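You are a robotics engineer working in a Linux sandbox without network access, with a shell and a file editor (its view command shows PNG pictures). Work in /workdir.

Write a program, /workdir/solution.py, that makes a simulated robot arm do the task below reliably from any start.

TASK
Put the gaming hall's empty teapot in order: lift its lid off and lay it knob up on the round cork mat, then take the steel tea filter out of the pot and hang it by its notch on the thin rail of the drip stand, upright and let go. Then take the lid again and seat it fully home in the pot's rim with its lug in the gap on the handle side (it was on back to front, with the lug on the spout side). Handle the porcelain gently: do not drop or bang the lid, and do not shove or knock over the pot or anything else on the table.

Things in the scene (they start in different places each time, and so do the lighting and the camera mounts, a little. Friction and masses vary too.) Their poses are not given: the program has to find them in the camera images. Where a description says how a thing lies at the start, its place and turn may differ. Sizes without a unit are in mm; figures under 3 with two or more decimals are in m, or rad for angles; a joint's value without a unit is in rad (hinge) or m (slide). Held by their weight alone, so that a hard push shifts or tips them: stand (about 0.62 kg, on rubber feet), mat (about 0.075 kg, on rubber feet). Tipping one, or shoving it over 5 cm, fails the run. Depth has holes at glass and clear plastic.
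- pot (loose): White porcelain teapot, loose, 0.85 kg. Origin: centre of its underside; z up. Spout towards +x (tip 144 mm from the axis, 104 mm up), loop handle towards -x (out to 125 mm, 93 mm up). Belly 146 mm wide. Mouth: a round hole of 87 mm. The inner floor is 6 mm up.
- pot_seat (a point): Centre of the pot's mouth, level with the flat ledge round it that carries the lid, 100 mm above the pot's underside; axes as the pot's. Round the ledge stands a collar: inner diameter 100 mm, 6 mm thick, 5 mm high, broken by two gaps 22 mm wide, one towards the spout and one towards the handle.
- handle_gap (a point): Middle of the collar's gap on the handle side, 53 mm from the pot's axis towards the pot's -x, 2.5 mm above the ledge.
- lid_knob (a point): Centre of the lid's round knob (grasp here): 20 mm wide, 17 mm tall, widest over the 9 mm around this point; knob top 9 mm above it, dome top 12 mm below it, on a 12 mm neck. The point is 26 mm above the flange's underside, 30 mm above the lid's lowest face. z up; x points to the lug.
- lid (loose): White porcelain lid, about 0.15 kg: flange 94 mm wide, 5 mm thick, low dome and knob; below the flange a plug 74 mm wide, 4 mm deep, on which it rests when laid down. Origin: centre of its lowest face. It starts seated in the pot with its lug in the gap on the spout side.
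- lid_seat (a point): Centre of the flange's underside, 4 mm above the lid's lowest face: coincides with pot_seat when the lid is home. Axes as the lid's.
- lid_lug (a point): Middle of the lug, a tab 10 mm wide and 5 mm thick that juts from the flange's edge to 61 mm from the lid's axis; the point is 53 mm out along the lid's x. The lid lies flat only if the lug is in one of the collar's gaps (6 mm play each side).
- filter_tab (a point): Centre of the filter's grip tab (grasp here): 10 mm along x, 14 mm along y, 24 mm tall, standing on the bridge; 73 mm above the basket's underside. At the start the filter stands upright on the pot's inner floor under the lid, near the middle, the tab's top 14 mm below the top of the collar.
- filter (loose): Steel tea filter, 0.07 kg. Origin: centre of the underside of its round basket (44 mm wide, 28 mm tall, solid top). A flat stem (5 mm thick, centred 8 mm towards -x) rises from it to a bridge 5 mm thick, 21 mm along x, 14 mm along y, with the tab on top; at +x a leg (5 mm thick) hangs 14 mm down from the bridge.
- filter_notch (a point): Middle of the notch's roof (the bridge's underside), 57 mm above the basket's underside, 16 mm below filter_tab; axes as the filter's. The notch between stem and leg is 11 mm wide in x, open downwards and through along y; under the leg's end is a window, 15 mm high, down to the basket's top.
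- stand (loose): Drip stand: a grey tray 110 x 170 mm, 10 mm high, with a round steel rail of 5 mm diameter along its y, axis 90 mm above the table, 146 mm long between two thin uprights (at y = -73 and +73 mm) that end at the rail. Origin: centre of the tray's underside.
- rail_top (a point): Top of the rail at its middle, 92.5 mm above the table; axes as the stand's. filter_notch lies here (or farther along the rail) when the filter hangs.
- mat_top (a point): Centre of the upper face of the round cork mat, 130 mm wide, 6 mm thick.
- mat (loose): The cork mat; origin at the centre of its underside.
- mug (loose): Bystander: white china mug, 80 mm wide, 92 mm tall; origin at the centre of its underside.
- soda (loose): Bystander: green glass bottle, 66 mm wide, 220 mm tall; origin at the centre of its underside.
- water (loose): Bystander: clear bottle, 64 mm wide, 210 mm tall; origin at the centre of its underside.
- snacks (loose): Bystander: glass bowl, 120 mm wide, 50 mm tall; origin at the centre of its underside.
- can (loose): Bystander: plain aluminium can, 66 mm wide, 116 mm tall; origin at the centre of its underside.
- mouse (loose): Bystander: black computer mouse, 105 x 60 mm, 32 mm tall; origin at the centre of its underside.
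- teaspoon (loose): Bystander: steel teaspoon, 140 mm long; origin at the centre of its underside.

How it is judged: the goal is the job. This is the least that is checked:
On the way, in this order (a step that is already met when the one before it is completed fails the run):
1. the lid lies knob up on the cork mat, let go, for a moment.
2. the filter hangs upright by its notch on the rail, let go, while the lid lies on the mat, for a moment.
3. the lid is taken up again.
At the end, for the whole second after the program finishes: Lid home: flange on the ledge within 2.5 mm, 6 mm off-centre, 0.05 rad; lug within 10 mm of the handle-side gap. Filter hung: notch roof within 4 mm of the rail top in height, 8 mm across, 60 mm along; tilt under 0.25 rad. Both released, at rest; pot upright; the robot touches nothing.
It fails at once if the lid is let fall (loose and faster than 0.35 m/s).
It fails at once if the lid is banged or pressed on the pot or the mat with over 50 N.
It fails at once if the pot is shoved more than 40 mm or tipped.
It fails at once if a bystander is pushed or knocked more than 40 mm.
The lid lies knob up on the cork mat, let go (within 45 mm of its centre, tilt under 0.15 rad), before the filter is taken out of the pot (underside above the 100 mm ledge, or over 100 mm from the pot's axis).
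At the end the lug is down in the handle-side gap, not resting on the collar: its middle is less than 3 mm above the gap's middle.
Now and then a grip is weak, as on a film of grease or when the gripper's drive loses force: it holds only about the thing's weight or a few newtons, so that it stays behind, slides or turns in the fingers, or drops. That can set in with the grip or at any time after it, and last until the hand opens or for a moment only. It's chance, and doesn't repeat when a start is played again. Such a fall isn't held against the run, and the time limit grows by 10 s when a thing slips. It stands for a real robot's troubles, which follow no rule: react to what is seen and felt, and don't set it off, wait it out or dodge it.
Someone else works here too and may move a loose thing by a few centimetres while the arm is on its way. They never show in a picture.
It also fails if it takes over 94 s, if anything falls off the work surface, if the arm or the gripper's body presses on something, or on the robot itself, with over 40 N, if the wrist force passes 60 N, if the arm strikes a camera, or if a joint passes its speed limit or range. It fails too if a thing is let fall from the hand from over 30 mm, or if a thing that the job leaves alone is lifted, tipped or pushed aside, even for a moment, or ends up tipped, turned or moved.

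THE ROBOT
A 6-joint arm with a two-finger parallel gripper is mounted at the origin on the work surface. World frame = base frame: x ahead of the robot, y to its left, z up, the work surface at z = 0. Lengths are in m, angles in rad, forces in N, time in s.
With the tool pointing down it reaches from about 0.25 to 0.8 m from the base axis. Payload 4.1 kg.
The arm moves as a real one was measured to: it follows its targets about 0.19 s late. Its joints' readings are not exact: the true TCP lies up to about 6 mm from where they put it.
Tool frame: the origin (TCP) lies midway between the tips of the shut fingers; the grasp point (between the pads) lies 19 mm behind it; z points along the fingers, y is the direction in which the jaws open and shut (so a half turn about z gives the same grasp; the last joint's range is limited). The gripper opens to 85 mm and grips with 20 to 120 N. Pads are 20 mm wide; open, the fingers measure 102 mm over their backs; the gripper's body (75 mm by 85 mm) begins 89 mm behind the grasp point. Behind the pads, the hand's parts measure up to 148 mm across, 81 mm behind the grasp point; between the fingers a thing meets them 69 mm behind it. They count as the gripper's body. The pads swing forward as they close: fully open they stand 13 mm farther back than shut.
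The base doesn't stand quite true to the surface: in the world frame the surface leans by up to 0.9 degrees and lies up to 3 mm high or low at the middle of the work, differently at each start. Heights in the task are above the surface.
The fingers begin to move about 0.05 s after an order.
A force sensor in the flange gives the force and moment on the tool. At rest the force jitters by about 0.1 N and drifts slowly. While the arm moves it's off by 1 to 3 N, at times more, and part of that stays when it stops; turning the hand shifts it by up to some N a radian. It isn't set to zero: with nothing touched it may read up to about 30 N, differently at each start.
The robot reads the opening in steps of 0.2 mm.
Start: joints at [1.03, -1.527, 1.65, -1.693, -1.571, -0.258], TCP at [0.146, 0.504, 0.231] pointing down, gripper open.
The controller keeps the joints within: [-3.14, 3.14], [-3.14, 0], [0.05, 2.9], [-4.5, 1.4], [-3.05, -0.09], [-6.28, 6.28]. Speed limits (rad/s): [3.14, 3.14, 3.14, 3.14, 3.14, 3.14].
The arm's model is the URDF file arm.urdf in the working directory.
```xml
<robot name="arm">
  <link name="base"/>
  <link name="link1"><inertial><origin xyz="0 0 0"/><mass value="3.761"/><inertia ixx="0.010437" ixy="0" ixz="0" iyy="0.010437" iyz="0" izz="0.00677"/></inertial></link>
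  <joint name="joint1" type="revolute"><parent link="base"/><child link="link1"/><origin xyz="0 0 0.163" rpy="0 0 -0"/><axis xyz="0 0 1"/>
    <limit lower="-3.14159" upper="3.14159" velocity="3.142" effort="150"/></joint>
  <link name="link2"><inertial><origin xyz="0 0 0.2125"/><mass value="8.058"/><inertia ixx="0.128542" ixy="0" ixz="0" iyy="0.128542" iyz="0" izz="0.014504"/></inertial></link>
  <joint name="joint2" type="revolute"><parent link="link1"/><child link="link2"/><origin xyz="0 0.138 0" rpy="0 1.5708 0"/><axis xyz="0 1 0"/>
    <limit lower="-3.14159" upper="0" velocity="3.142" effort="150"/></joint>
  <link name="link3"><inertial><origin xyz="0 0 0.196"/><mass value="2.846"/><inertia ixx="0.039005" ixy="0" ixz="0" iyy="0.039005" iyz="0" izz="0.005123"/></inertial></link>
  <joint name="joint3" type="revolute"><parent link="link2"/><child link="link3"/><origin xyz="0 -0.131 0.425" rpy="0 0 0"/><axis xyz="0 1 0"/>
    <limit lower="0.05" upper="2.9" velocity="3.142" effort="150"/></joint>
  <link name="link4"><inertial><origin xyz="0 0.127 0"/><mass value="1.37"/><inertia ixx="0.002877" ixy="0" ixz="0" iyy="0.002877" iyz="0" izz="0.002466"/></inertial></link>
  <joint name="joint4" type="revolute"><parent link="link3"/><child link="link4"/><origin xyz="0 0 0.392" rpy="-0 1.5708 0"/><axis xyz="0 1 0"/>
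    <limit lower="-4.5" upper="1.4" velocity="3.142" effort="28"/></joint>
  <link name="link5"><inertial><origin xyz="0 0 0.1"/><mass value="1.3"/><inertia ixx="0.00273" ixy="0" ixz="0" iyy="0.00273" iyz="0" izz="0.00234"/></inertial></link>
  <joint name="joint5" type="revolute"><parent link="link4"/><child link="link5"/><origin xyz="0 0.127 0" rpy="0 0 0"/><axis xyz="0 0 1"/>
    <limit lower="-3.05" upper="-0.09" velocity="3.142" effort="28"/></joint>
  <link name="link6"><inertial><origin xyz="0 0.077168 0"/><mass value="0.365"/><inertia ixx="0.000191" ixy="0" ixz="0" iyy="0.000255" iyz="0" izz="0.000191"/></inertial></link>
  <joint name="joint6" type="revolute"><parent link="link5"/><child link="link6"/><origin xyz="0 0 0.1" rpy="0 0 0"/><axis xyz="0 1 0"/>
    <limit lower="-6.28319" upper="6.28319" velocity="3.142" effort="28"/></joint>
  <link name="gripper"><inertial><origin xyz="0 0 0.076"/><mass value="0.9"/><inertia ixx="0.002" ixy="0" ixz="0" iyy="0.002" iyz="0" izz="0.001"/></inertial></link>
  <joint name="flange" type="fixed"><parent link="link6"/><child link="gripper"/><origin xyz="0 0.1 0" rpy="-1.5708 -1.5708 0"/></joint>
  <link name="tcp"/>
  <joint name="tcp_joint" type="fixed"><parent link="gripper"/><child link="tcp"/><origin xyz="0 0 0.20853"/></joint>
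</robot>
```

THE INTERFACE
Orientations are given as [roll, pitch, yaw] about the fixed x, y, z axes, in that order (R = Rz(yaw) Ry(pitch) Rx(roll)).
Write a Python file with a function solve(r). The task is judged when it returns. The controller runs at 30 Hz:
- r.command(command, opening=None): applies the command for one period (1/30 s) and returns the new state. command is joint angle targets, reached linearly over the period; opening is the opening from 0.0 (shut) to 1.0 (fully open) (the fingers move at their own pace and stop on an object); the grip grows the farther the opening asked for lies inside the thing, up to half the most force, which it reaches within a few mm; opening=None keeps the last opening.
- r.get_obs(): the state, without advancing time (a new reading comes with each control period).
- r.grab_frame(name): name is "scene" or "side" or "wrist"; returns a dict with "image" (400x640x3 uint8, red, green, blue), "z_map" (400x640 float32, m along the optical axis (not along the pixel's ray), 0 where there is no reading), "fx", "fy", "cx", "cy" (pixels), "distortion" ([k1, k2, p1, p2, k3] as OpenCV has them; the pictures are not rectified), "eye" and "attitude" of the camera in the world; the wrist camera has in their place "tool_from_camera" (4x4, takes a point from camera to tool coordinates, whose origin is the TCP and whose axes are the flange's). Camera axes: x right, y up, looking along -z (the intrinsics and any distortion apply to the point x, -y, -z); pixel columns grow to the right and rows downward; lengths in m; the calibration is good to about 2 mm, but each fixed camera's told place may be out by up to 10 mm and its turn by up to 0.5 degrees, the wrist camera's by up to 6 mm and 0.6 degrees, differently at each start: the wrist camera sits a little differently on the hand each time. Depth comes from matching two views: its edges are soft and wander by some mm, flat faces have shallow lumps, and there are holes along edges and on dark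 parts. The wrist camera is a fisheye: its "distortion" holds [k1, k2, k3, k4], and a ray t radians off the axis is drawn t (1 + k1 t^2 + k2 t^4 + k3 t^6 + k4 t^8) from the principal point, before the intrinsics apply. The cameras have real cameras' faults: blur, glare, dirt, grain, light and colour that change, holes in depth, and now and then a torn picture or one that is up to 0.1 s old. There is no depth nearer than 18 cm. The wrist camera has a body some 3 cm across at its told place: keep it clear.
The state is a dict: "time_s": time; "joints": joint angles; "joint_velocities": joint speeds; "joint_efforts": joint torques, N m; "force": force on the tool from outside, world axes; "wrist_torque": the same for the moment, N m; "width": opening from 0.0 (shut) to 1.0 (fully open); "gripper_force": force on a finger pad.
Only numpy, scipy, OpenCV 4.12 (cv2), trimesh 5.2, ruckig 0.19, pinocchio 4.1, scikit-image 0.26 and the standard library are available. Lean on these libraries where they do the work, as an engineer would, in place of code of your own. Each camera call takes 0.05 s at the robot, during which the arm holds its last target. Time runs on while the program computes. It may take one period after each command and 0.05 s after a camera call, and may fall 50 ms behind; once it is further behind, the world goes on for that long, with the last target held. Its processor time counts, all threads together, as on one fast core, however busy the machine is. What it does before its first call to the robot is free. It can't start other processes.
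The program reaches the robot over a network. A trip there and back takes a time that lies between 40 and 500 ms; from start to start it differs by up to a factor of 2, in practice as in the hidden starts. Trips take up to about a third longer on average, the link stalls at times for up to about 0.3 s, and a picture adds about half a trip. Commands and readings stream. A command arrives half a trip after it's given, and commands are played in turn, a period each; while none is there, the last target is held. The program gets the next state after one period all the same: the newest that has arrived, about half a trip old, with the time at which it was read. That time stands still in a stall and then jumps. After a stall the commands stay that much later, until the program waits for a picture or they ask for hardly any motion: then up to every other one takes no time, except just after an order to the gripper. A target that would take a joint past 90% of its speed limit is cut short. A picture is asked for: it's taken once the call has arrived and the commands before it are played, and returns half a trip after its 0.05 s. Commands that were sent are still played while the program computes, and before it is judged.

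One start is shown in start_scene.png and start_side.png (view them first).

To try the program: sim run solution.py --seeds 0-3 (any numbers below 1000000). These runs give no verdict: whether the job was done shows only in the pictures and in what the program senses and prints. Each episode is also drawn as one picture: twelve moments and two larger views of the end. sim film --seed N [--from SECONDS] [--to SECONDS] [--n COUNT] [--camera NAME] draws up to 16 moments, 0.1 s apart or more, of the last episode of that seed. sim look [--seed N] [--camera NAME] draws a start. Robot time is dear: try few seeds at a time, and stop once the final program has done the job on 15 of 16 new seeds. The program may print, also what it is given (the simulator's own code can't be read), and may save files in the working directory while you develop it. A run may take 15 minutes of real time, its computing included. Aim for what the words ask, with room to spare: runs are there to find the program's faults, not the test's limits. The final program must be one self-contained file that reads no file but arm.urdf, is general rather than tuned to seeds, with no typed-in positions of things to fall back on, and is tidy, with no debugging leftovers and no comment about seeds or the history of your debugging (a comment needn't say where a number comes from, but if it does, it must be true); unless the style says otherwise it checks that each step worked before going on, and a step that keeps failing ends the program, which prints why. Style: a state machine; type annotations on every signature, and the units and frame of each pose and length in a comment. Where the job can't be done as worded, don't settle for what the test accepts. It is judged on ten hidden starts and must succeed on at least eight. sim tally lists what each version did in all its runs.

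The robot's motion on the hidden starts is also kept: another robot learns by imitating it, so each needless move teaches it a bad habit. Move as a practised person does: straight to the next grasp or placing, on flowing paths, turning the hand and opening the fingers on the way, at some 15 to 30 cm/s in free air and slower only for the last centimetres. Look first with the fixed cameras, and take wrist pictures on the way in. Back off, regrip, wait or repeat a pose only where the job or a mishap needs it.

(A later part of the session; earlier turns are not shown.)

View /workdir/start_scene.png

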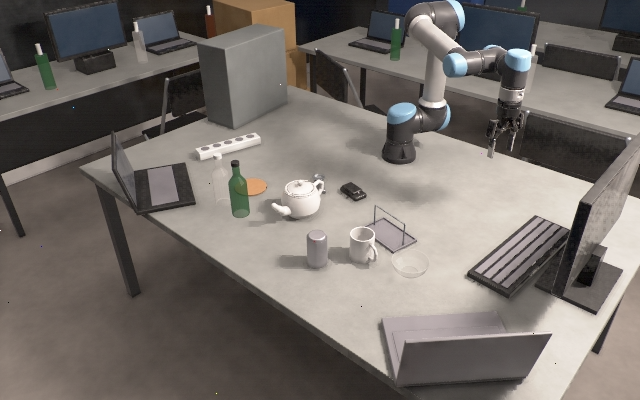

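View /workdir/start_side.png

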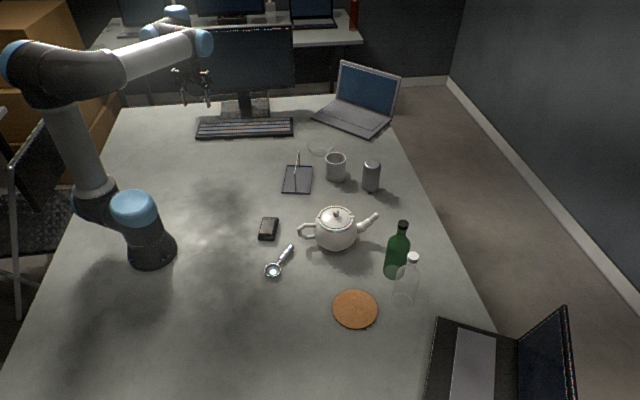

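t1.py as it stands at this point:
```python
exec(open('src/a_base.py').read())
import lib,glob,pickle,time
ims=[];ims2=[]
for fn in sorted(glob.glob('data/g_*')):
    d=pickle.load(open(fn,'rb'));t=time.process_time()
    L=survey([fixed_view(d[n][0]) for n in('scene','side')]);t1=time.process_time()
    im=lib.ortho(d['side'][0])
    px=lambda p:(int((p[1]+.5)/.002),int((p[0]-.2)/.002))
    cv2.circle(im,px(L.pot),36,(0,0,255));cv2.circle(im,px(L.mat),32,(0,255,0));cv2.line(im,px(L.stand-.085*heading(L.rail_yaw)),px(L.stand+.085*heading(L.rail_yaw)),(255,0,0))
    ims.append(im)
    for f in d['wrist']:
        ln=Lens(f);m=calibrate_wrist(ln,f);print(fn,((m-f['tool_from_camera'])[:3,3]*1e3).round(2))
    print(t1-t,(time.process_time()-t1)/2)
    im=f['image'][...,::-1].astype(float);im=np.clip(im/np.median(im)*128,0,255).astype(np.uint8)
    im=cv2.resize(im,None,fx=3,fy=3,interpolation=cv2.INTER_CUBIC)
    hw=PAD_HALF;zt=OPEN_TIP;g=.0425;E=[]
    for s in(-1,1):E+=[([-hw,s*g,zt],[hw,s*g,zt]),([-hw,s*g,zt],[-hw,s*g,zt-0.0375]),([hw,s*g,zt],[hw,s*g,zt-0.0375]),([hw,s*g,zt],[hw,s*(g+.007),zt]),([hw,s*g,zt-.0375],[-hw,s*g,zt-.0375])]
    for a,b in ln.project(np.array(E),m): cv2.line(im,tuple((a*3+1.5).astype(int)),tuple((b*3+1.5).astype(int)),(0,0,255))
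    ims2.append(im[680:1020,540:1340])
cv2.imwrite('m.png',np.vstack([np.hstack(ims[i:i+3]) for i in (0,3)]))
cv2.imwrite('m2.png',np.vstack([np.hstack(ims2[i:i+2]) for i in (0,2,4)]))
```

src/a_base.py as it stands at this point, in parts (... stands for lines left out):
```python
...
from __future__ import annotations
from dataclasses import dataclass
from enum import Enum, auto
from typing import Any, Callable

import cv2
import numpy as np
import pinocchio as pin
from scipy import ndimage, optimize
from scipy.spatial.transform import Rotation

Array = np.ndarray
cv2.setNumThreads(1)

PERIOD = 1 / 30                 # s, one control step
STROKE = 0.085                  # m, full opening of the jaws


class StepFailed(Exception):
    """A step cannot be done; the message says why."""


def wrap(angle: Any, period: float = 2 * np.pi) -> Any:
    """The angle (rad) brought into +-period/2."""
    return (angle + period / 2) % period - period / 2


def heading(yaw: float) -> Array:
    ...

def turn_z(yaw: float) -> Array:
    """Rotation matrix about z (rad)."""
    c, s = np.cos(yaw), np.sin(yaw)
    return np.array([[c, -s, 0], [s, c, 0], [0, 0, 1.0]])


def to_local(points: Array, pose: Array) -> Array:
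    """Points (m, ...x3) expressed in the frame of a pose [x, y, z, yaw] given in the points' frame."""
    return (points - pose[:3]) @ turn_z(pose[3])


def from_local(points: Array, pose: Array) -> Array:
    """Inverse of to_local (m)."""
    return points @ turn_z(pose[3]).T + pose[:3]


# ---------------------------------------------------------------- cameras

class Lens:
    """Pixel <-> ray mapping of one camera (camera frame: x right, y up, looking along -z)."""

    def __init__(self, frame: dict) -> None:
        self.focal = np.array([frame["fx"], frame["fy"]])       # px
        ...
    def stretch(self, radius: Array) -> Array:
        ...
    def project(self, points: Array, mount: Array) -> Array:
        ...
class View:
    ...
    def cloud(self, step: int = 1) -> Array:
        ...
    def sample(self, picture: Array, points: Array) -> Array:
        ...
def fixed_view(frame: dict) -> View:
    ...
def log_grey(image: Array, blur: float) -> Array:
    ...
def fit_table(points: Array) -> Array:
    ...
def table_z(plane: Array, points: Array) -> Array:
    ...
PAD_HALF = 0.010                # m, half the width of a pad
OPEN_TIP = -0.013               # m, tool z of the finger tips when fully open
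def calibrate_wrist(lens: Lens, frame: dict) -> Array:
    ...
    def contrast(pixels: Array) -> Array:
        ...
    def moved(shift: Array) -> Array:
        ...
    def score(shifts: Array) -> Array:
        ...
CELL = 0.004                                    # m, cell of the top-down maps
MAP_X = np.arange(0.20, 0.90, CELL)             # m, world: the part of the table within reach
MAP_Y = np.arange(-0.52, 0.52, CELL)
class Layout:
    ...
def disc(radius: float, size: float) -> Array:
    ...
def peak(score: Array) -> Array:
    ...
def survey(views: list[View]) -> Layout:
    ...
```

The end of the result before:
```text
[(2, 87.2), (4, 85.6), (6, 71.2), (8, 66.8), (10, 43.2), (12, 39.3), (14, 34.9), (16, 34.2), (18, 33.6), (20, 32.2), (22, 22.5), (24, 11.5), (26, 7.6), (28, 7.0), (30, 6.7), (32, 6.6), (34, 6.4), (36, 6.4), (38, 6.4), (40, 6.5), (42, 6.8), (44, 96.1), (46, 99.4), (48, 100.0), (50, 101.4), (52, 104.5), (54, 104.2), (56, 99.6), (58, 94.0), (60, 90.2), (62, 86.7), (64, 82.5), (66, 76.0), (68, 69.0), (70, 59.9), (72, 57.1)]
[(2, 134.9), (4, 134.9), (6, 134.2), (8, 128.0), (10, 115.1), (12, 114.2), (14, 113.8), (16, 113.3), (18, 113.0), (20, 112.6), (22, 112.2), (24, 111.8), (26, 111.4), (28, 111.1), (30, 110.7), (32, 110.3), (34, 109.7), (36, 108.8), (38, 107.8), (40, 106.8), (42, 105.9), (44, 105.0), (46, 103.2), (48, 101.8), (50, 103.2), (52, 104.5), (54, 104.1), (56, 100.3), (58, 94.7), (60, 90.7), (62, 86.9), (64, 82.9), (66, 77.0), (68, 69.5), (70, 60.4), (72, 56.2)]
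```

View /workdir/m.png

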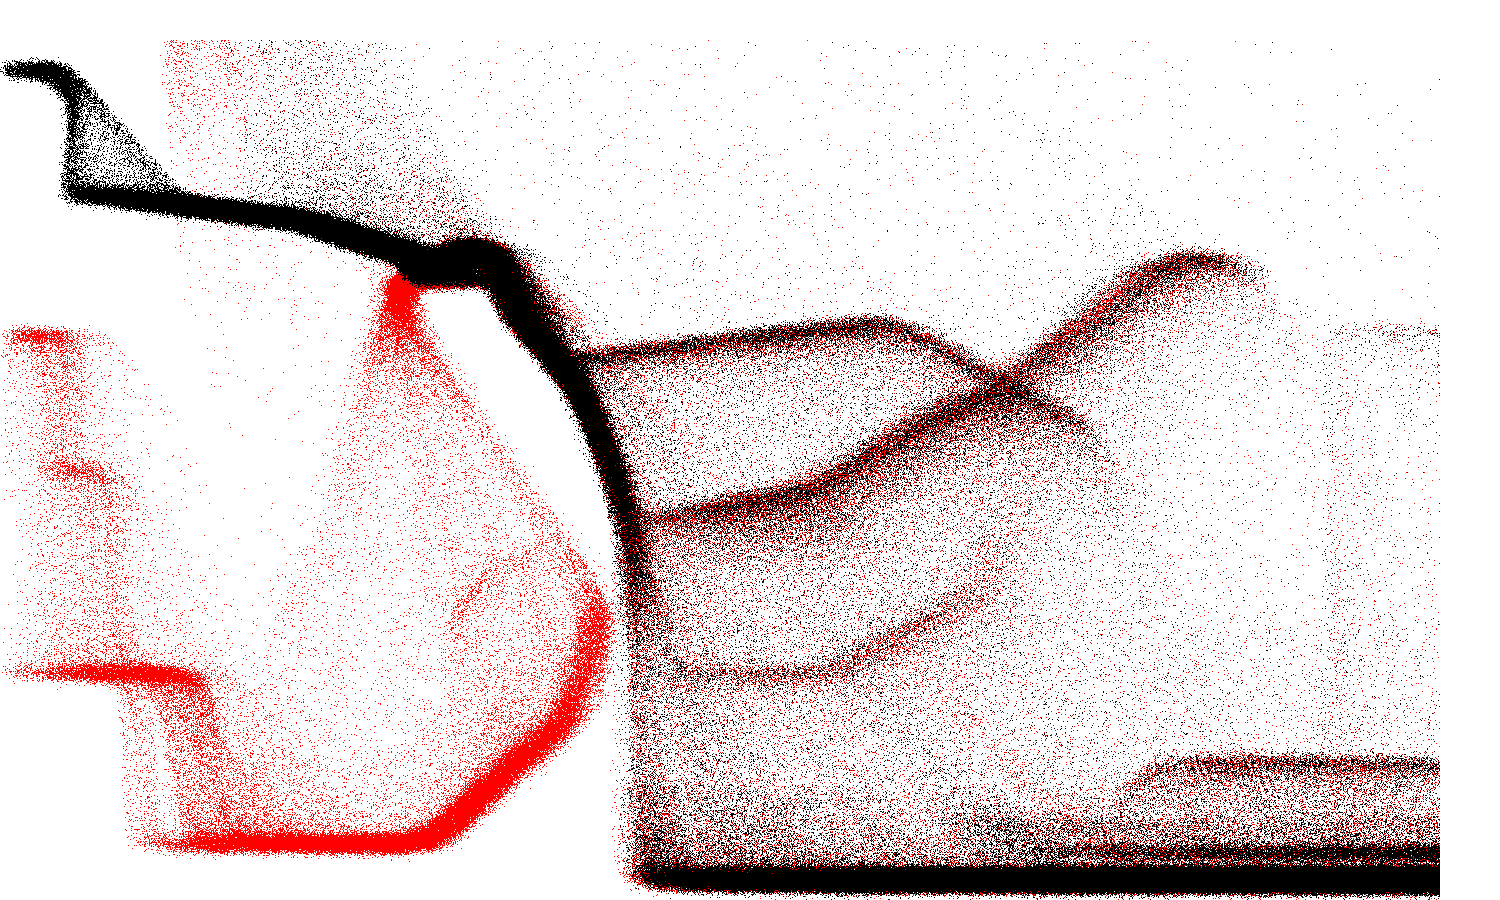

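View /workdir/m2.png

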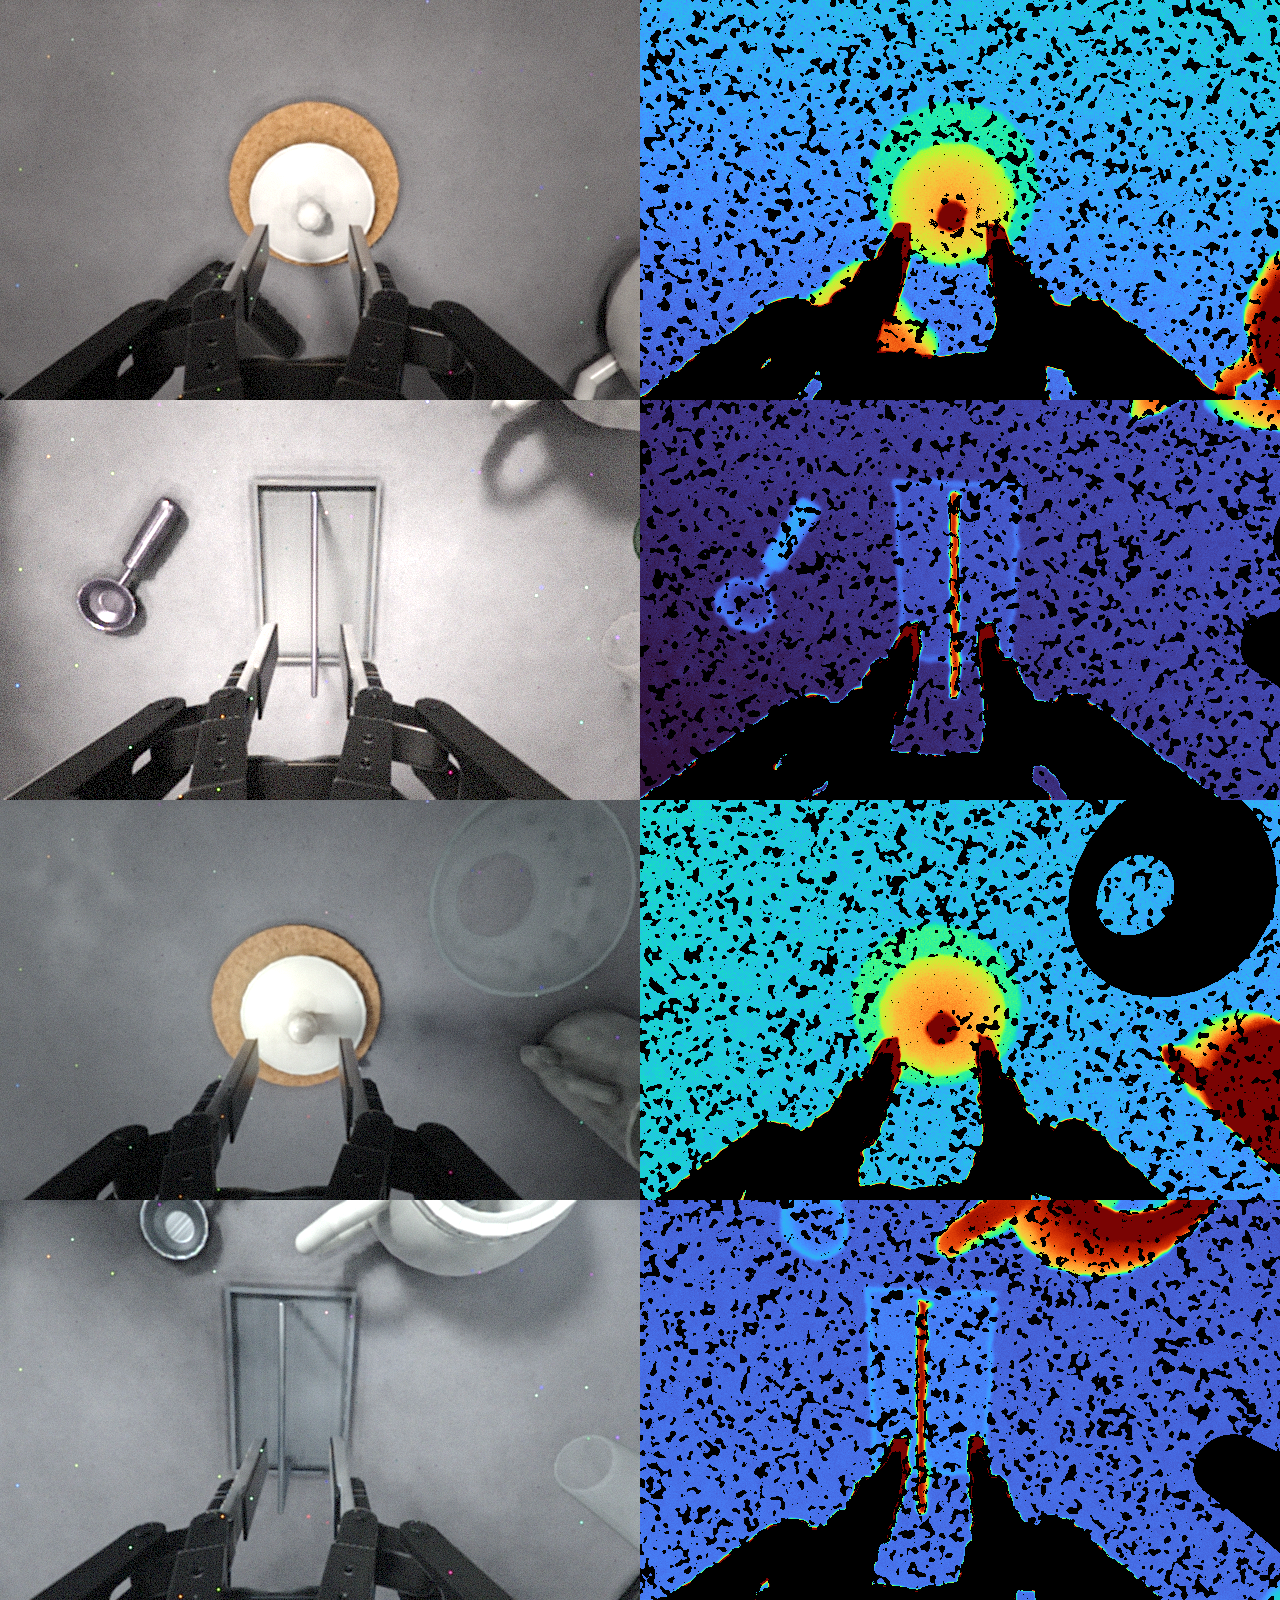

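```bash
cd /workdir; python - <<'E'
s=open('src/a_base.py').read()
a=s.index('def to_local');b=s.index('# ---------------------------------------------------------------- cameras')
s=s[:a]+'''def placed(origin: Array, yaw: float, up: Array = UP) -> Array:
    """The frame (4x4) at an origin (m) whose z is along up and whose x heads at the yaw (rad)."""
    z = up / np.linalg.norm(up)
    x = np.r_[heading(yaw), -heading(yaw) @ z[:2] / z[2]]
    x /= np.linalg.norm(x)
    frame = np.eye(4)
    frame[:3] = np.c_[x, np.cross(z, x), z, origin]
    return frame


def shifted(frame: Array, x: float = 0.0, y: float = 0.0, z: float = 0.0) -> Array:
    """A frame (4x4) moved along its own axes (m)."""
    return frame @ placed(np.array([x, y, z]), 0.0)


def yaw_of(frame: Array) -> float:
    """Heading (rad) of a frame's x axis."""
    return float(np.arctan2(frame[1, 0], frame[0, 0]))


def tilt_of(frame: Array, up: Array = UP) -> float:
    """Angle (rad) between a frame's z axis and up."""
    return float(np.arccos(min(frame[:3, 2] @ up, 1.0)))


def to_local(points: Array, frame: Array) -> Array:
    """Points (m, ...x3) in the coordinates of a frame (4x4) that is given in the points' own frame."""
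    return (points - frame[:3, 3]) @ frame[:3, :3]


def from_local(points: Array, frame: Array) -> Array:
    """Inverse of to_local (m)."""
    return points @ frame[:3, :3].T + frame[:3, 3]


def robust_solve(basis: Array, values: Array, scale: float) -> Array:
    """Least squares for basis @ x = values that disregards errors well above the scale."""
    return optimize.least_squares(lambda x: basis @ x - values, np.zeros(basis.shape[1]), lambda x: basis,
                                  loss="cauchy", f_scale=scale, max_nfev=8).x


'''+s[b:]
s=s.replace("\n\n\nclass StepFailed","\nUP = np.array([0.0, 0.0, 1.0])\n\n\nclass StepFailed")
open('src/a_base.py','w').write(s)
E
cat > src/b_see.py <<'E'


# ---------------------------------------------------------------- close looks, with the wrist camera

# Outlines as [radii, heights] (m), heights above the thing's underside.
POT_SHOULDER = np.array([[0.0565, 0.058, 0.062, 0.064, 0.066, 0.068], [0.0985, 0.0944, 0.0868, 0.0827, 0.0765, 0.0693]])
POT_HANDLE = np.array([[0.078, 0.097, 0.110, 0.120], [0.089, 0.093, 0.084, 0.076]])
POT_SPOUT = np.array([[0.078, 0.090, 0.103, 0.112, 0.125, 0.135], [0.061, 0.065, 0.076, 0.083, 0.100, 0.104]])
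LID_DOME = np.array([[0.010, 0.020, 0.032, 0.036, 0.044, 0.065], [0.0186, 0.0166, 0.0143, 0.0128, 0.009, 0.009]])

LEDGE = 0.100           # m, the pot's ledge above the table
PLUG = 0.004            # m, the lid's flange above its lowest face
FLANGE_RADIUS = 0.047   # m
KNOB_TOP = 0.039        # m above the lid's lowest face
MAT_TOP = 0.006         # m above the table
RAIL_TOP = 0.0925       # m above the table
RAIL_HALF = 0.073       # m, half the rail's length
BASKET_RADIUS = 0.022   # m
BASKET_TOP = 0.028      # m above the filter's underside
NOTCH_ROOF = 0.057      # m above the filter's underside
TAB_TOP = 0.085         # m above the filter's underside
# Tab, bridge, stem and leg as [low corner, high corner] (m, filter frame).
FILTER_BOXES = np.array([[[-5, -7, 61], [5, 7, 85]], [[-10.5, -7, 57], [10.5, 7, 62]],
                         [[-10.5, -7, 28], [-5.5, 7, 57]], [[5.5, -7, 43], [10.5, 7, 57]]]) / 1000
FINE = 0.002            # m, cell of the close top-down maps


class NotSeen(StepFailed):
    """A thing is not in the picture where it was looked for."""


class Scan:
    """A wrist picture, with the table found in it."""

    def __init__(self, view: View, hand: Array) -> None:
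        self.view = view
        self.hand = hand                                    # 4x4, hand -> world when it was taken
        self.plane = fit_table(view.cloud(8))
        self.up = np.r_[-self.plane[:2], 1.0] / np.linalg.norm(np.r_[self.plane[:2], 1.0])
        # Soft edges put stray readings behind every outline: drop what lies well behind its neighbours.
        nearest = cv2.erode(np.where(view.depth > 0, view.depth, np.float32(9)), np.ones((5, 5)))
        firm = View(view.lens, view.image, np.where(view.depth < nearest + 0.012, view.depth, 0), view.mount)
        self.points = firm.cloud(2)                         # m, world

    def around(self, centre: Array, reach: float, level: float) -> Array:
        """Points [x, y, height above the table] (m) near centre [x, y] (world).

        The table's lean is taken out such that x and y stay as they are at the height given as level.
        """
        points = self.points[np.hypot(*(self.points[:, :2] - centre[:2]).T) < reach]
        points[:, 2] -= table_z(self.plane, points)
        points[:, :2] += self.plane[:2] * (points[:, 2:] - level)
        return points

    def standing(self, place: Array, height: float, yaw: float) -> Array:
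        """Frame (4x4, world) square to the table, at place [x, y] and a height (m) above the table."""
        return placed(np.r_[place[:2], table_z(self.plane, place) + height], yaw, self.up)

    def height(self, frame: Array) -> float:
        """Height (m) above the table of the origin of a frame (4x4, world)."""
        return float(frame[2, 3] - table_z(self.plane, frame[:3, 3]))


def between(points: Array, low: float, high: float) -> Array:
    """The points whose third coordinate lies between two values (m)."""
    return points[(points[:, 2] > low) & (points[:, 2] < high)]


def coverage(points: Array, centre: Array, reach: float, radius: float) -> Array:
    """Top-down map round centre [x, y]: the share of a disc about each cell that the points cover (m)."""
    half = round(reach / FINE)
    cells = np.round((points[:, :2] - centre[:2]) / FINE).astype(int) + half
    cells = cells[np.all((cells >= 0) & (cells <= 2 * half), axis=1)]
    seen = np.zeros((2 * half + 1, 2 * half + 1), np.float32)
    seen[cells[:, 0], cells[:, 1]] = 1
    axis = np.arange(-round(radius / FINE), round(radius / FINE) + 1) * FINE
    kernel = (np.hypot(axis[:, None], axis[None, :]) <= radius).astype(np.float32)
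    return cv2.filter2D(seen, -1, kernel / kernel.sum(), borderType=cv2.BORDER_CONSTANT)


def best_place(score: Array, centre: Array) -> Array:
    """Place [x, y] (m, world) of the highest cell in a map made by coverage."""
    return centre[:2] + (np.array(np.unravel_index(np.argmax(score), score.shape)) - len(score) // 2) * FINE


def find_pot(scan: Scan, guess: Array) -> Array:
    """The pot's seat (4x4, world; x to the spout) near guess [x, y], from shoulder, handle and spout."""
    points = scan.around(guess, 0.20, LEDGE)
    radii, heights = POT_SHOULDER[:, ::-1]
    band = between(points, heights[0], heights[-2])
    band = band[np.hypot(*(band[:, :2] - guess[:2]).T) < 0.135]
    if len(band) < 60:
        raise NotSeen("the pot is not in the wrist picture")
    wanted = np.interp(band[:, 2], heights, radii)
    few = slice(None, None, 1 + len(band) // 200)
    steps = np.arange(-0.066, 0.067, 0.003)
    centres = guess[:2] + np.stack(np.meshgrid(steps, steps), -1).reshape(-1, 2)
    votes = (np.abs(distance.cdist(centres, band[few, :2]) - wanted[few]) < 0.0025).sum(axis=1)
    centre = centres[np.argmax(votes)]
    for _ in range(2):
        offset = band[:, :2] - centre
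        radius = np.hypot(*offset.T)
        on = np.abs(radius - wanted) < 0.004
        if on.sum() < 60:
            raise NotSeen("the pot is not in the wrist picture")
        centre = centre + robust_solve(offset[on] / radius[on, None], (radius - wanted)[on], 0.001)

    offset = points[:, :2] - centre
    radius, bearing = np.hypot(*offset.T), np.arctan2(offset[:, 1], offset[:, 0])
    yaws = []
    for (radii, heights), turn in ((POT_SPOUT, 0.0), (POT_HANDLE, np.pi)):
        ridge = np.abs(points[:, 2] - np.interp(radius, radii, heights)) < 0.003
        yaws.append(bearing[ridge & (radius > radii[0]) & (radius < radii[-1])] + turn)
    yaws = np.concatenate(yaws)
    trials = np.arange(-np.pi, np.pi, 0.04)
    yaw = trials[np.argmax((np.abs(wrap(yaws - trials[:, None])) < 0.07).sum(axis=1))]
    for _ in range(3):
        off = wrap(yaws - yaw)
        off = off[np.abs(off) < 0.12]
        if len(off) < 15:
            raise NotSeen("neither the pot's handle nor its spout is in the wrist picture")
        yaw += off.mean()
    return scan.standing(centre, LEDGE, yaw)


def find_mat(scan: Scan, guess: Array) -> Array:
    """The middle of the mat's top (4x4, world) near guess [x, y]; a held lid may hide much of it."""
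    points = scan.around(guess, 0.15, MAT_TOP)
    raised, bare = (coverage(between(points, *band), guess, 0.15, 0.064) for band in ((0.004, 0.008), (-0.003, 0.002)))
    axis = (np.arange(len(raised)) - len(raised) // 2) * FINE
    away = np.hypot(axis[:, None], axis[None, :])
    place = best_place(np.where(away < 0.07, raised - bare - 0.1 * away, -np.inf), guess)
    return scan.standing(place, MAT_TOP, 0.0)


def find_rail(scan: Scan, guess: Array, guess_yaw: float) -> Array:
    """The middle of the rail's top (4x4, world; x along the rail, near guess_yaw) near guess [x, y].

    The rail is a thin line at its known height; of its two ends, the one at +x has to be in view.
    """
    points = between(scan.around(guess, 0.14, RAIL_TOP), RAIL_TOP - 0.011, RAIL_TOP + 0.003)[:, :2] - guess[:2]
    best = (0.0, 0.0, 0.0)
    for yaw in guess_yaw + np.arange(-0.7, 0.71, 0.025):
        seen = np.zeros((71, 141), bool)
        seen[np.round(points @ heading(yaw) / 0.004).astype(int) + 35,
             np.round(points @ heading(yaw + np.pi / 2) / FINE).astype(int) + 70] = True
        flanks = np.roll(seen, 4, axis=1) | np.roll(seen, -4, axis=1)
        length = (seen & ~flanks).sum(axis=0)[30:-30] * 0.004
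        best = max(best, (length.max(), yaw, (np.argmax(length) - 40) * FINE))
    length, yaw, side = best
    if length < 0.04:
        raise NotSeen("the rail is not in the wrist picture")
    along, across = points @ heading(yaw), points @ heading(yaw + np.pi / 2) - side
    on = np.flatnonzero(np.abs(across) < 0.005)
    on = on[np.argsort(along[on])]
    on = max(np.split(on, np.flatnonzero(np.diff(along[on]) > 0.015) + 1), key=len)
    offset, slope = robust_solve(np.c_[np.ones(len(on)), along[on]], across[on], 0.003)
    middle = along[on].max() - RAIL_HALF
    place = guess[:2] + middle * heading(yaw) + (side + offset + slope * middle) * heading(yaw + np.pi / 2)
    return scan.standing(place, RAIL_TOP, yaw + slope)


def settle_on(points: Array, frame: Array, outline: Array, ring: tuple[float, float], slack: float) -> Array:
    """A frame (4x4, world) raised and tilted so that an outline about its z axis fits the points.

    Only points in a ring of radii and within slack of the outline count (m).
    """
    local = to_local(points, frame)
    radius = np.hypot(local[:, 0], local[:, 1])
    error = local[:, 2] - np.interp(radius, *outline)
    on = (radius > ring[0]) & (radius < ring[1]) & (np.abs(error) < slack)
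    if on.sum() < 30:
        raise NotSeen("its top is not where it should be")
    a, b, c = robust_solve(np.c_[local[on, :2], np.ones(on.sum())], error[on], slack / 4)
    return frame @ placed(c * UP, 0.0, np.array([-a, -b, 1.0]))


def find_knob(scan: Scan, guess: Array, reach: float) -> Array:
    """The lid (4x4, world; yaw not yet known) within reach (m) of guess [x, y], by its knob over its dome."""
    points = scan.around(guess, reach + 0.05, 0.0)
    best = (0.0, guess, 0.0)
    for top in np.arange(KNOB_TOP, LEDGE + KNOB_TOP + 0.012, 0.006):
        knob = between(points, top - 0.006, top + 0.006)
        dome = between(points, top - 0.034, top - 0.016)
        if len(knob) < 15 or len(dome) < 200:
            continue
        core, wide = (coverage(knob, guess, reach + 0.04, radius) for radius in (0.008, 0.024))
        score = (core - 2 * wide) * coverage(dome, guess, reach + 0.04, 0.040)
        if score.max() > best[0]:
            best = (score.max(), best_place(score, guess), top)
    score, place, top = best
    if score < 0.12:
        raise NotSeen("the lid's knob is not in the wrist picture")
    near = scan.points[np.hypot(*(scan.points[:, :2] - place).T) < 0.05]
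    lid = scan.standing(place, top - KNOB_TOP, 0.0)
    for slack in (0.012, 0.004):
        lid = settle_on(near, lid, LID_DOME, (0.016, 0.042), slack)
        local = between(to_local(near, lid), KNOB_TOP - 0.003, KNOB_TOP + 0.003)
        local = local[np.hypot(local[:, 0], local[:, 1]) < 0.014]
        if len(local):
            lid = shifted(lid, *local[:, :2].mean(axis=0))
    return lid


def trace_flange(scan: Scan, lid: Array) -> tuple[Array, bool]:
    """The lid's frame (4x4, world) centred on the flange's edge, and whether its x could be put on the lug.

    The edge has to stand clear of what is behind it, so this is not for a lid that sits in the pot.
    """
    view = scan.view
    angles, radii = np.arange(0, 2 * np.pi, np.pi / 90), np.arange(0.036, 0.066, 0.0005)
    spokes = np.stack([np.cos(angles), np.sin(angles)], -1)
    heights = np.broadcast_to(np.interp(radii, *LID_DOME), (len(angles), len(radii)))
    valid = (view.depth > 0).astype(np.float32)
    for _ in range(2):
        grid = from_local(np.dstack([spokes[:, None] * radii[:, None], heights]), lid)
        weight = view.sample(valid, grid)
        behind = view.sample(view.depth, grid) / np.maximum(weight, 1e-3) + to_local(grid, view.mount)[..., 2]
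        on = (weight > 0.5) & (np.abs(behind) < 0.004)
        off = (weight > 0.5) & (behind >= 0.004)
        first_off = np.argmax(off, axis=1)
        last_on = np.where(on & (np.arange(len(radii)) < first_off[:, None]), np.arange(len(radii)), -99).max(axis=1)
        clear = off.any(axis=1) & (first_off - last_on < 8)
        edge = radii[0] + (last_on + 0.5) * 0.0005 - FLANGE_RADIUS
        if clear.sum() < 40:
            raise NotSeen("the lid's edge is not in the wrist picture")
        x, y, _ = robust_solve(np.c_[spokes, np.ones(len(angles))][clear], edge[clear], 0.001)
        lid = shifted(lid, x, y)
    tab = (radii > FLANGE_RADIUS + 0.004) & (radii < FLANGE_RADIUS + 0.012)
    share = on[:, tab].mean(axis=1)
    smooth = ndimage.uniform_filter1d(share, 5, mode="wrap")
    if smooth.max() < 0.35:
        return lid, False
    off_peak = wrap(angles - angles[np.argmax(smooth)])
    close = np.abs(off_peak) < 0.18
    lug = angles[np.argmax(smooth)] + np.average(off_peak[close], weights=share[close])
    return lid @ placed(np.zeros(3), lug), True


def find_basket(scan: Scan, filter_: Array, slack: float) -> Array:
    """The filter's frame (4x4, world), its height and tilt corrected by the basket's flat top (slack in m)."""
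    near = scan.points[np.linalg.norm(scan.points - filter_[:3, 3], axis=1) < 0.06]
    local = between(to_local(near, filter_), BASKET_TOP - slack, BASKET_TOP + slack)
    local = local[np.hypot(local[:, 0], local[:, 1]) < BASKET_RADIUS]
    if len(local) < 30:
        raise NotSeen("the filter's basket is not where it should be")
    top = shifted(filter_, z=np.median(local[:, 2]))
    for band in (0.005, 0.002):
        top = settle_on(near, top, np.array([[0, 1], [0, 0]]), (0.0, BASKET_RADIUS - 0.002), band)
    return shifted(top, z=-BASKET_TOP)


def render_filter(eye: Array, rays: Array, boxes: Array) -> Array:
    """Depth (m) of boxes over the plane of the basket's top, for an eye (m) and rays in the filter frame."""
    inverse = 1 / np.moveaxis(rays, -1, 0).astype(np.float32)
    depth = np.float32(BASKET_TOP - eye[2]) * inverse[2]
    for box in (boxes - eye).astype(np.float32):
        low, high = box[0][:, None, None] * inverse, box[1][:, None, None] * inverse
        enter, leave = np.minimum(low, high).max(axis=0), np.maximum(low, high).min(axis=0)
        depth = np.where(enter < leave, np.minimum(enter, depth), depth)
    return cv2.GaussianBlur(depth, (0, 0), 1.3)


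def match_filter(scan: Scan, filter_: Array, turns: Array, boxes: Array = FILTER_BOXES) -> tuple[Array, Array]:
    """Misfit between the depth picture and the filter (4x4, world) turned by each of the turns (rad).

    Returns the misfits (m^2) and the frame that fits best.
    """
    view, half, play = scan.view, 30, 5                                         # px
    middle = from_local(NOTCH_ROOF * UP, filter_)
    col, row = np.round(view.lens.project(middle, view.mount)).astype(int)
    reach = half + play
    if not (reach <= row < view.depth.shape[0] - reach and reach <= col < view.depth.shape[1] - reach):
        raise NotSeen("the filter is at the edge of the wrist picture")
    rays = view.lens.rays[row - reach:row + reach, col - reach:col + reach] @ view.mount[:3, :3].T
    eye = to_local(view.mount[:3, 3], filter_)
    ground = render_filter(eye, rays @ filter_[:3, :3], boxes[:0])
    inner = np.s_[play:-play, play:-play]
    depth = view.depth[row - half:row + half, col - half:col + half]
    seen = np.maximum(ground[inner] - depth, 0)                                 # m above the basket's top
    on_ground = eye + (rays @ filter_[:3, :3])[inner] * ground[inner][..., None]
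    over = eye + (rays @ filter_[:3, :3])[inner] * depth[..., None]
    foreign = (depth > 0) & (seen > 0.003) & (np.hypot(over[..., 0], over[..., 1]) > 0.021)
    mask = ((depth > 0) & (cv2.dilate(foreign.astype(np.uint8), np.ones((5, 5))) == 0)).astype(np.float32)
    misfits, frames = [], []
    for turn in turns:
        frame = filter_ @ placed(np.zeros(3), turn)
        model = ground - render_filter(to_local(view.mount[:3, 3], frame), rays @ frame[:3, :3], boxes)
        errors = cv2.matchTemplate(model, seen, cv2.TM_SQDIFF, mask=mask)
        misfit, _, (left, up), _ = cv2.minMaxLoc(errors)
        ray = rays[reach + play - up, reach + play - left]
        frame[:3, 3] += view.mount[:3, 3] + ray * (middle[2] - view.mount[2, 3]) / ray[2] - middle
        misfits.append(misfit)
        frames.append(frame)
    return np.array(misfits), frames[int(np.argmin(misfits))]


def find_filter(scan: Scan, guess: Array, reach: float) -> tuple[Array, float]:
    """The filter (4x4, world) standing within reach (m) of guess [x, y], and how sure its leg side is.

    The second value (m^2) is how much worse the filter fits when turned half round.
    """
    points = scan.around(guess, reach + 0.03, TAB_TOP)
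    tab = between(points, TAB_TOP - 0.005, TAB_TOP + 0.010)
    basket = between(points, BASKET_TOP - 0.002, BASKET_TOP + 0.009)
    score = coverage(tab, guess, reach + 0.03, 0.006) * coverage(basket, guess, reach + 0.03, BASKET_RADIUS)
    if score.max() < 0.06:
        raise NotSeen("no upright filter is in the wrist picture")
    place = best_place(score, guess)
    place = tab[np.hypot(*(tab[:, :2] - place).T) < 0.013, :2].mean(axis=0)
    floor = np.median(basket[np.hypot(*(basket[:, :2] - place).T) < BASKET_RADIUS, 2]) - BASKET_TOP
    filter_ = shifted(scan.standing(place, floor + TAB_TOP, 0.0), z=-TAB_TOP)
    _, filter_ = match_filter(scan, filter_, np.arange(8) * np.pi / 8)
    fine = np.array([-0.2, -0.1, 0.0, 0.1, 0.2])
    misfits, filter_ = match_filter(scan, filter_, np.r_[fine, fine + np.pi])
    return filter_, abs(misfits[:5].min() - misfits[5:].min())
E
sed -i 's/^from scipy.spatial.transform/from scipy.spatial import distance\n&/' src/a_base.py
cat > t2.py <<'E'
exec(open('load.py').read())
np.set_printoptions(linewidth=200,precision=1,suppress=True)
def S(v): return Scan(v,v.tool@np.diag([1.,-1,-1,1]))
def tm(n,f,*a):
    t=time.process_time()
    try:r=f(*a)
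    except StepFailed as e: print('   ',n,e);return
    t=time.process_time()-t
    F=r[0] if isinstance(r,tuple) else r
    print('   ',n,F[:3,3]*1e3,'yaw %.3f'%yaw_of(F),'n',F[:2,2]*1e3,(r[1]*1e3 if isinstance(r,tuple) else ''),'%dms'%(t*1e3));return F
for fn in sorted(glob.glob('data/e1_*')):
  d,V=load(fn);print(fn);t=time.process_time();X=[S(v) for v in V];print((time.process_time()-t)/len(V))
  g=V[2].hand[:2]+[.02,-.02]
  for i in [1,2,3,4,5,8,12,13,14,15]: tm('pot%d'%i,find_pot,X[i],g)
  for i in [2,3,4,5]: tm('knob%d'%i,find_knob,X[i],g,.05)
  for i in [9,10,11]: tm('mat%d'%i,find_mat,X[i],V[i].hand[:2])
  F=tm('knob11',find_knob,X[11],V[11].hand[:2],.05);tm('fl',trace_flange,X[11],F)
  for i in [8,9,10]:
    F=settle_on(X[i].points,shifted(X[i].hand,z=-.023),LID_DOME,(.016,.042),.01);F=trace_flange(X[i],F)[0];F=settle_on(X[i].points,F,LID_DOME,(.016,.042),.004)
    tm('held',lambda:(np.linalg.inv(X[i].hand)@trace_flange(X[i],F)[0],trace_flange(X[i],F)[1]))
  for i in [12,13,14,15]: tm('filt%d'%i,find_filter,X[i],V[i].hand[:2],.02)
  for i in [16,17]: tm('rail%d'%i,find_rail,X[i],V[i].hand[:2],V[i].hand[3])
E
OMP_NUM_THREADS=1 python t2.py
```

```text
data/e1_397310.pkl
0.003996751611111111
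    pot1 [662.7 -11.5  98.9] yaw 0.444 n [-12.9 -14.2]  8ms
    pot2 [662.5 -11.3  98.9] yaw 0.445 n [-12.8 -14.2]  7ms
    pot3 [662.6 -10.5  98.9] yaw 0.463 n [-12.1 -15.8]  5ms
    pot4 [662.  -10.9  98.9] yaw 0.443 n [-10.2 -14.9]  5ms
    pot5 [662.4 -11.   99. ] yaw 0.454 n [-11.6 -15.7]  7ms
    pot8 [662.4 -10.9  99. ] yaw 0.451 n [-11.7 -15.9]  6ms
    pot12 [662.  -11.7  99.1] yaw 0.452 n [-12.7 -14.3]  6ms
    pot13 [662.2 -11.5  99. ] yaw 0.448 n [-12.6 -15.3]  7ms
    pot14 [662.2 -11.1  99. ] yaw 0.458 n [-11.4 -15.9]  7ms
    pot15 [662.1 -11.4  99. ] yaw 0.449 n [-12.  -15.7]  9ms
    knob2 [663.  -12.3  95.3] yaw 0.001 n [ -9.1 -12.2]  24ms
    knob3 [663.4 -10.7  95.2] yaw 0.000 n [-20.  -12.1]  19ms
    knob4 [662.4 -10.4  95.3] yaw -0.000 n [-11.5 -25.1]  17ms
    knob5 [663.7 -11.4  95.3] yaw 0.000 n [-22.8 -20.1]  20ms
    mat9 [410.  153.9   6. ] yaw 0.000 n [-11.5 -16.8]  4ms
    mat10 [407.9 154.    6.1] yaw 0.000 n [-11.6 -16.9]  5ms
    mat11 [408.  154.    6.2] yaw 0.000 n [-11.4 -17.4]  5ms
    knob11 [405.1 144.5   6.5] yaw 0.000 n [-10.6  -8.6]  10ms
    fl [404.9 143.9   6.5] yaw 0.000 n [-10.6  -8.6] 0.0 4ms
    held [ -0.3  -0.9 -23. ] yaw -2.391 n [12.4 15.1] 1000.0 11ms
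    held [  0.2  -0.5 -22.9] yaw -2.406 n [21.7 23.6] 1000.0 10ms
    held [ -0.8  -1.  -22.9] yaw -2.398 n [17.7 16.1] 1000.0 9ms
    filt12 [665.9 -11.    5.2] yaw 0.885 n [-12.7 -14.3] 2.1990537643432617 51ms
    filt13 [666.5  -9.7   5.2] yaw 0.685 n [-12.6 -15.3] 0.060677528381347656 51ms
    filt14 [667.   -9.5   5.1] yaw 0.785 n [-11.4 -15.9] 2.2525787353515625 50ms
    filt15 [666.6  -9.6   5.3] yaw 0.885 n [-12.  -15.7] 1.0814666748046875 47ms
    rail16 [ 415.7 -179.1   88.2] yaw 1.462 n [-11.8  -8.5]  4ms
    rail17 [ 415.  -178.4   88.3] yaw 1.465 n [-11.8  -8.8]  4ms
data/e1_411006.pkl
0.004396092222222221
    pot1 [635.6 -38.9 100.1] yaw -0.744 n [-19.3 -10.3]  5ms
    pot2 [634.5 -38.7 100.2] yaw -0.743 n [-19.6 -10. ]  6ms
    pot3 [634.7 -37.7 100.1] yaw -0.725 n [-16.1 -16.5]  6ms
    pot4 [633.6 -37.6 100.2] yaw -0.737 n [ -9.6 -13.3]  6ms
    pot5 [634.6 -37.8 100.1] yaw -0.729 n [-16.  -16.5]  5ms
    pot8 [634.6 -37.8 100.2] yaw -0.738 n [-16.  -16.5]  6ms
    pot12 [634.2 -38.8 100.2] yaw -0.745 n [-19.4  -9.9]  8ms
    pot13 [634.4 -38.3 100.2] yaw -0.747 n [-19.1 -13.8]  7ms
    pot14 [634.4 -37.9 100.1] yaw -0.731 n [-16.4 -16.7]  7ms
    pot15 [634.  -38.2 100.1] yaw -0.732 n [-15.9 -16.5]  7ms
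    knob2 [635.  -38.7  96.2] yaw 0.001 n [-19.4  -8.9]  30ms
    knob3 [635.5 -37.5  96.3] yaw -0.000 n [-21. -13.]  21ms
    knob4 [634.6 -37.   96.2] yaw -0.000 n [-13.4 -20. ]  26ms
    knob5 [635.6 -37.8  96.2] yaw 0.001 n [-27.9 -19.5]  22ms
    mat9 [ 408.  -407.9    1.7] yaw 0.000 n [-17.1  -2. ]  5ms
    mat10 [ 407.9 -407.9    1.4] yaw 0.000 n [-17.   -1.5]  6ms
    mat11 [ 406.  -408.     1.6] yaw 0.000 n [-16.8  -1.7]  5ms
    knob11 [ 400.5 -385.     2. ] yaw -0.000 n [-20.6   2.7]  10ms
    fl [ 401.  -385.8    2. ] yaw -2.400 n [-20.6   2.7] 1000.0 4ms
    held [ -1.3  -0.8 -23.3] yaw 0.000 n [20.7 21.5] 0.0 11ms
    held [ -0.8  -0.1 -23.4] yaw 0.000 n [15.1 16.6] 0.0 9ms
    held [ -1.2  -0.7 -23.3] yaw 0.000 n [21.4 21.6] 0.0 9ms
    filt12 [635.  -35.9   6.2] yaw -1.671 n [-19.4  -9.9] 2.4635791778564453 49ms
    filt13 [635.7 -33.2   6.2] yaw -1.671 n [-19.1 -13.8] 0.4134178161621094 47ms
    filt14 [635.2 -33.    6.3] yaw -1.671 n [-16.4 -16.7] 4.206180572509766 52ms
    filt15 [635.2 -33.4   6.3] yaw -1.671 n [-15.9 -16.5] 3.979802131652832 51ms
    rail16 [450.8 225.1  94.1] yaw 1.690 n [-17.5 -17.5]  4ms
    rail17 [450.7 225.5  94. ] yaw 1.689 n [-17.4 -17.5]  4ms
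data/e1_428235.pkl
0.0036484877777777833
    pot1 [529.9 -76.  102.6] yaw 0.464 n [3.3 3.2]  5ms
    pot2 [529.6 -76.  102.4] yaw 0.470 n [3.4 3.3]  5ms
    pot3 [530.8 -76.7 102.5] yaw 0.475 n [-1.7  3.8]  5ms
    pot4 [531.1 -75.4 102.4] yaw 0.464 n [-2.  -1.1]  5ms
    pot5 [530.7 -76.5 102.4] yaw 0.477 n [-1.8  3.7]  5ms
    pot8 [530.6 -76.6 102.4] yaw 0.470 n [-1.7  3.9]  5ms
    pot12 [529.6 -76.2 102.3] yaw 0.471 n [3.2 3.3]  5ms
    pot13 [529.9 -76.3 102.3] yaw 0.470 n [1.  4.5]  6ms
    pot14 [530.4 -76.3 102.3] yaw 0.474 n [-1.6  3.8]  5ms
    pot15 [530.3 -76.1 102.2] yaw 0.470 n [-1.5  3.7]  5ms
    knob2 [529.5 -76.6  98.1] yaw -0.000 n [ 8.9 13.9]  22ms
    knob3 [530.1 -76.4  98.2] yaw 0.000 n [-12.3  11.9]  20ms
    knob4 [530.6 -75.6  98.2] yaw -0.000 n [-8.  -7.8]  18ms
    knob5 [530.5 -76.5  98.1] yaw 0.000 n [-11.3   9.3]  19ms
    mat9 [505.9 367.8   8.9] yaw 0.000 n [ 6.4 -5.5]  4ms
    mat10 [505.9 367.9   8.5] yaw 0.000 n [ 6.4 -5.6]  5ms
    mat11 [506.  366.    8.6] yaw 0.000 n [ 6.8 -4.9]  5ms
    knob11 [511.3 364.    9. ] yaw 0.000 n [8.4 3.8]  9ms
    fl [511.1 363.4   9. ] yaw 0.000 n [8.4 3.8] 0.0 3ms
    held [  0.2  -0.  -24. ] yaw -2.404 n [22.6 -7. ] 1000.0 8ms
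    held [ -0.2   0.1 -23.9] yaw -0.000 n [21.3 -2.5] 0.0 8ms
    held [ -0.6   0.1 -23.9] yaw -2.395 n [18.4 -6.5] 1000.0 8ms
    filt12 [533.6 -82.4   8.1] yaw 0.593 n [3.2 3.3] 2.8235912322998047 46ms
    filt13 [534.  -83.    8.3] yaw 0.593 n [1.  4.5] 1.6465187072753906 45ms
    filt14 [534.6 -82.6   8.4] yaw -2.649 n [-1.6  3.8] 0.7319450378417969 58ms
    filt15 [534.1 -82.1   8.3] yaw 0.593 n [-1.5  3.7] 2.479434013366699 50ms
    rail16 [ 405.  -241.6   96.2] yaw 1.538 n [3.6 8.5]  4ms
    rail17 [ 405.2 -241.1   96. ] yaw 1.539 n [3.8 8.6]  4ms
```

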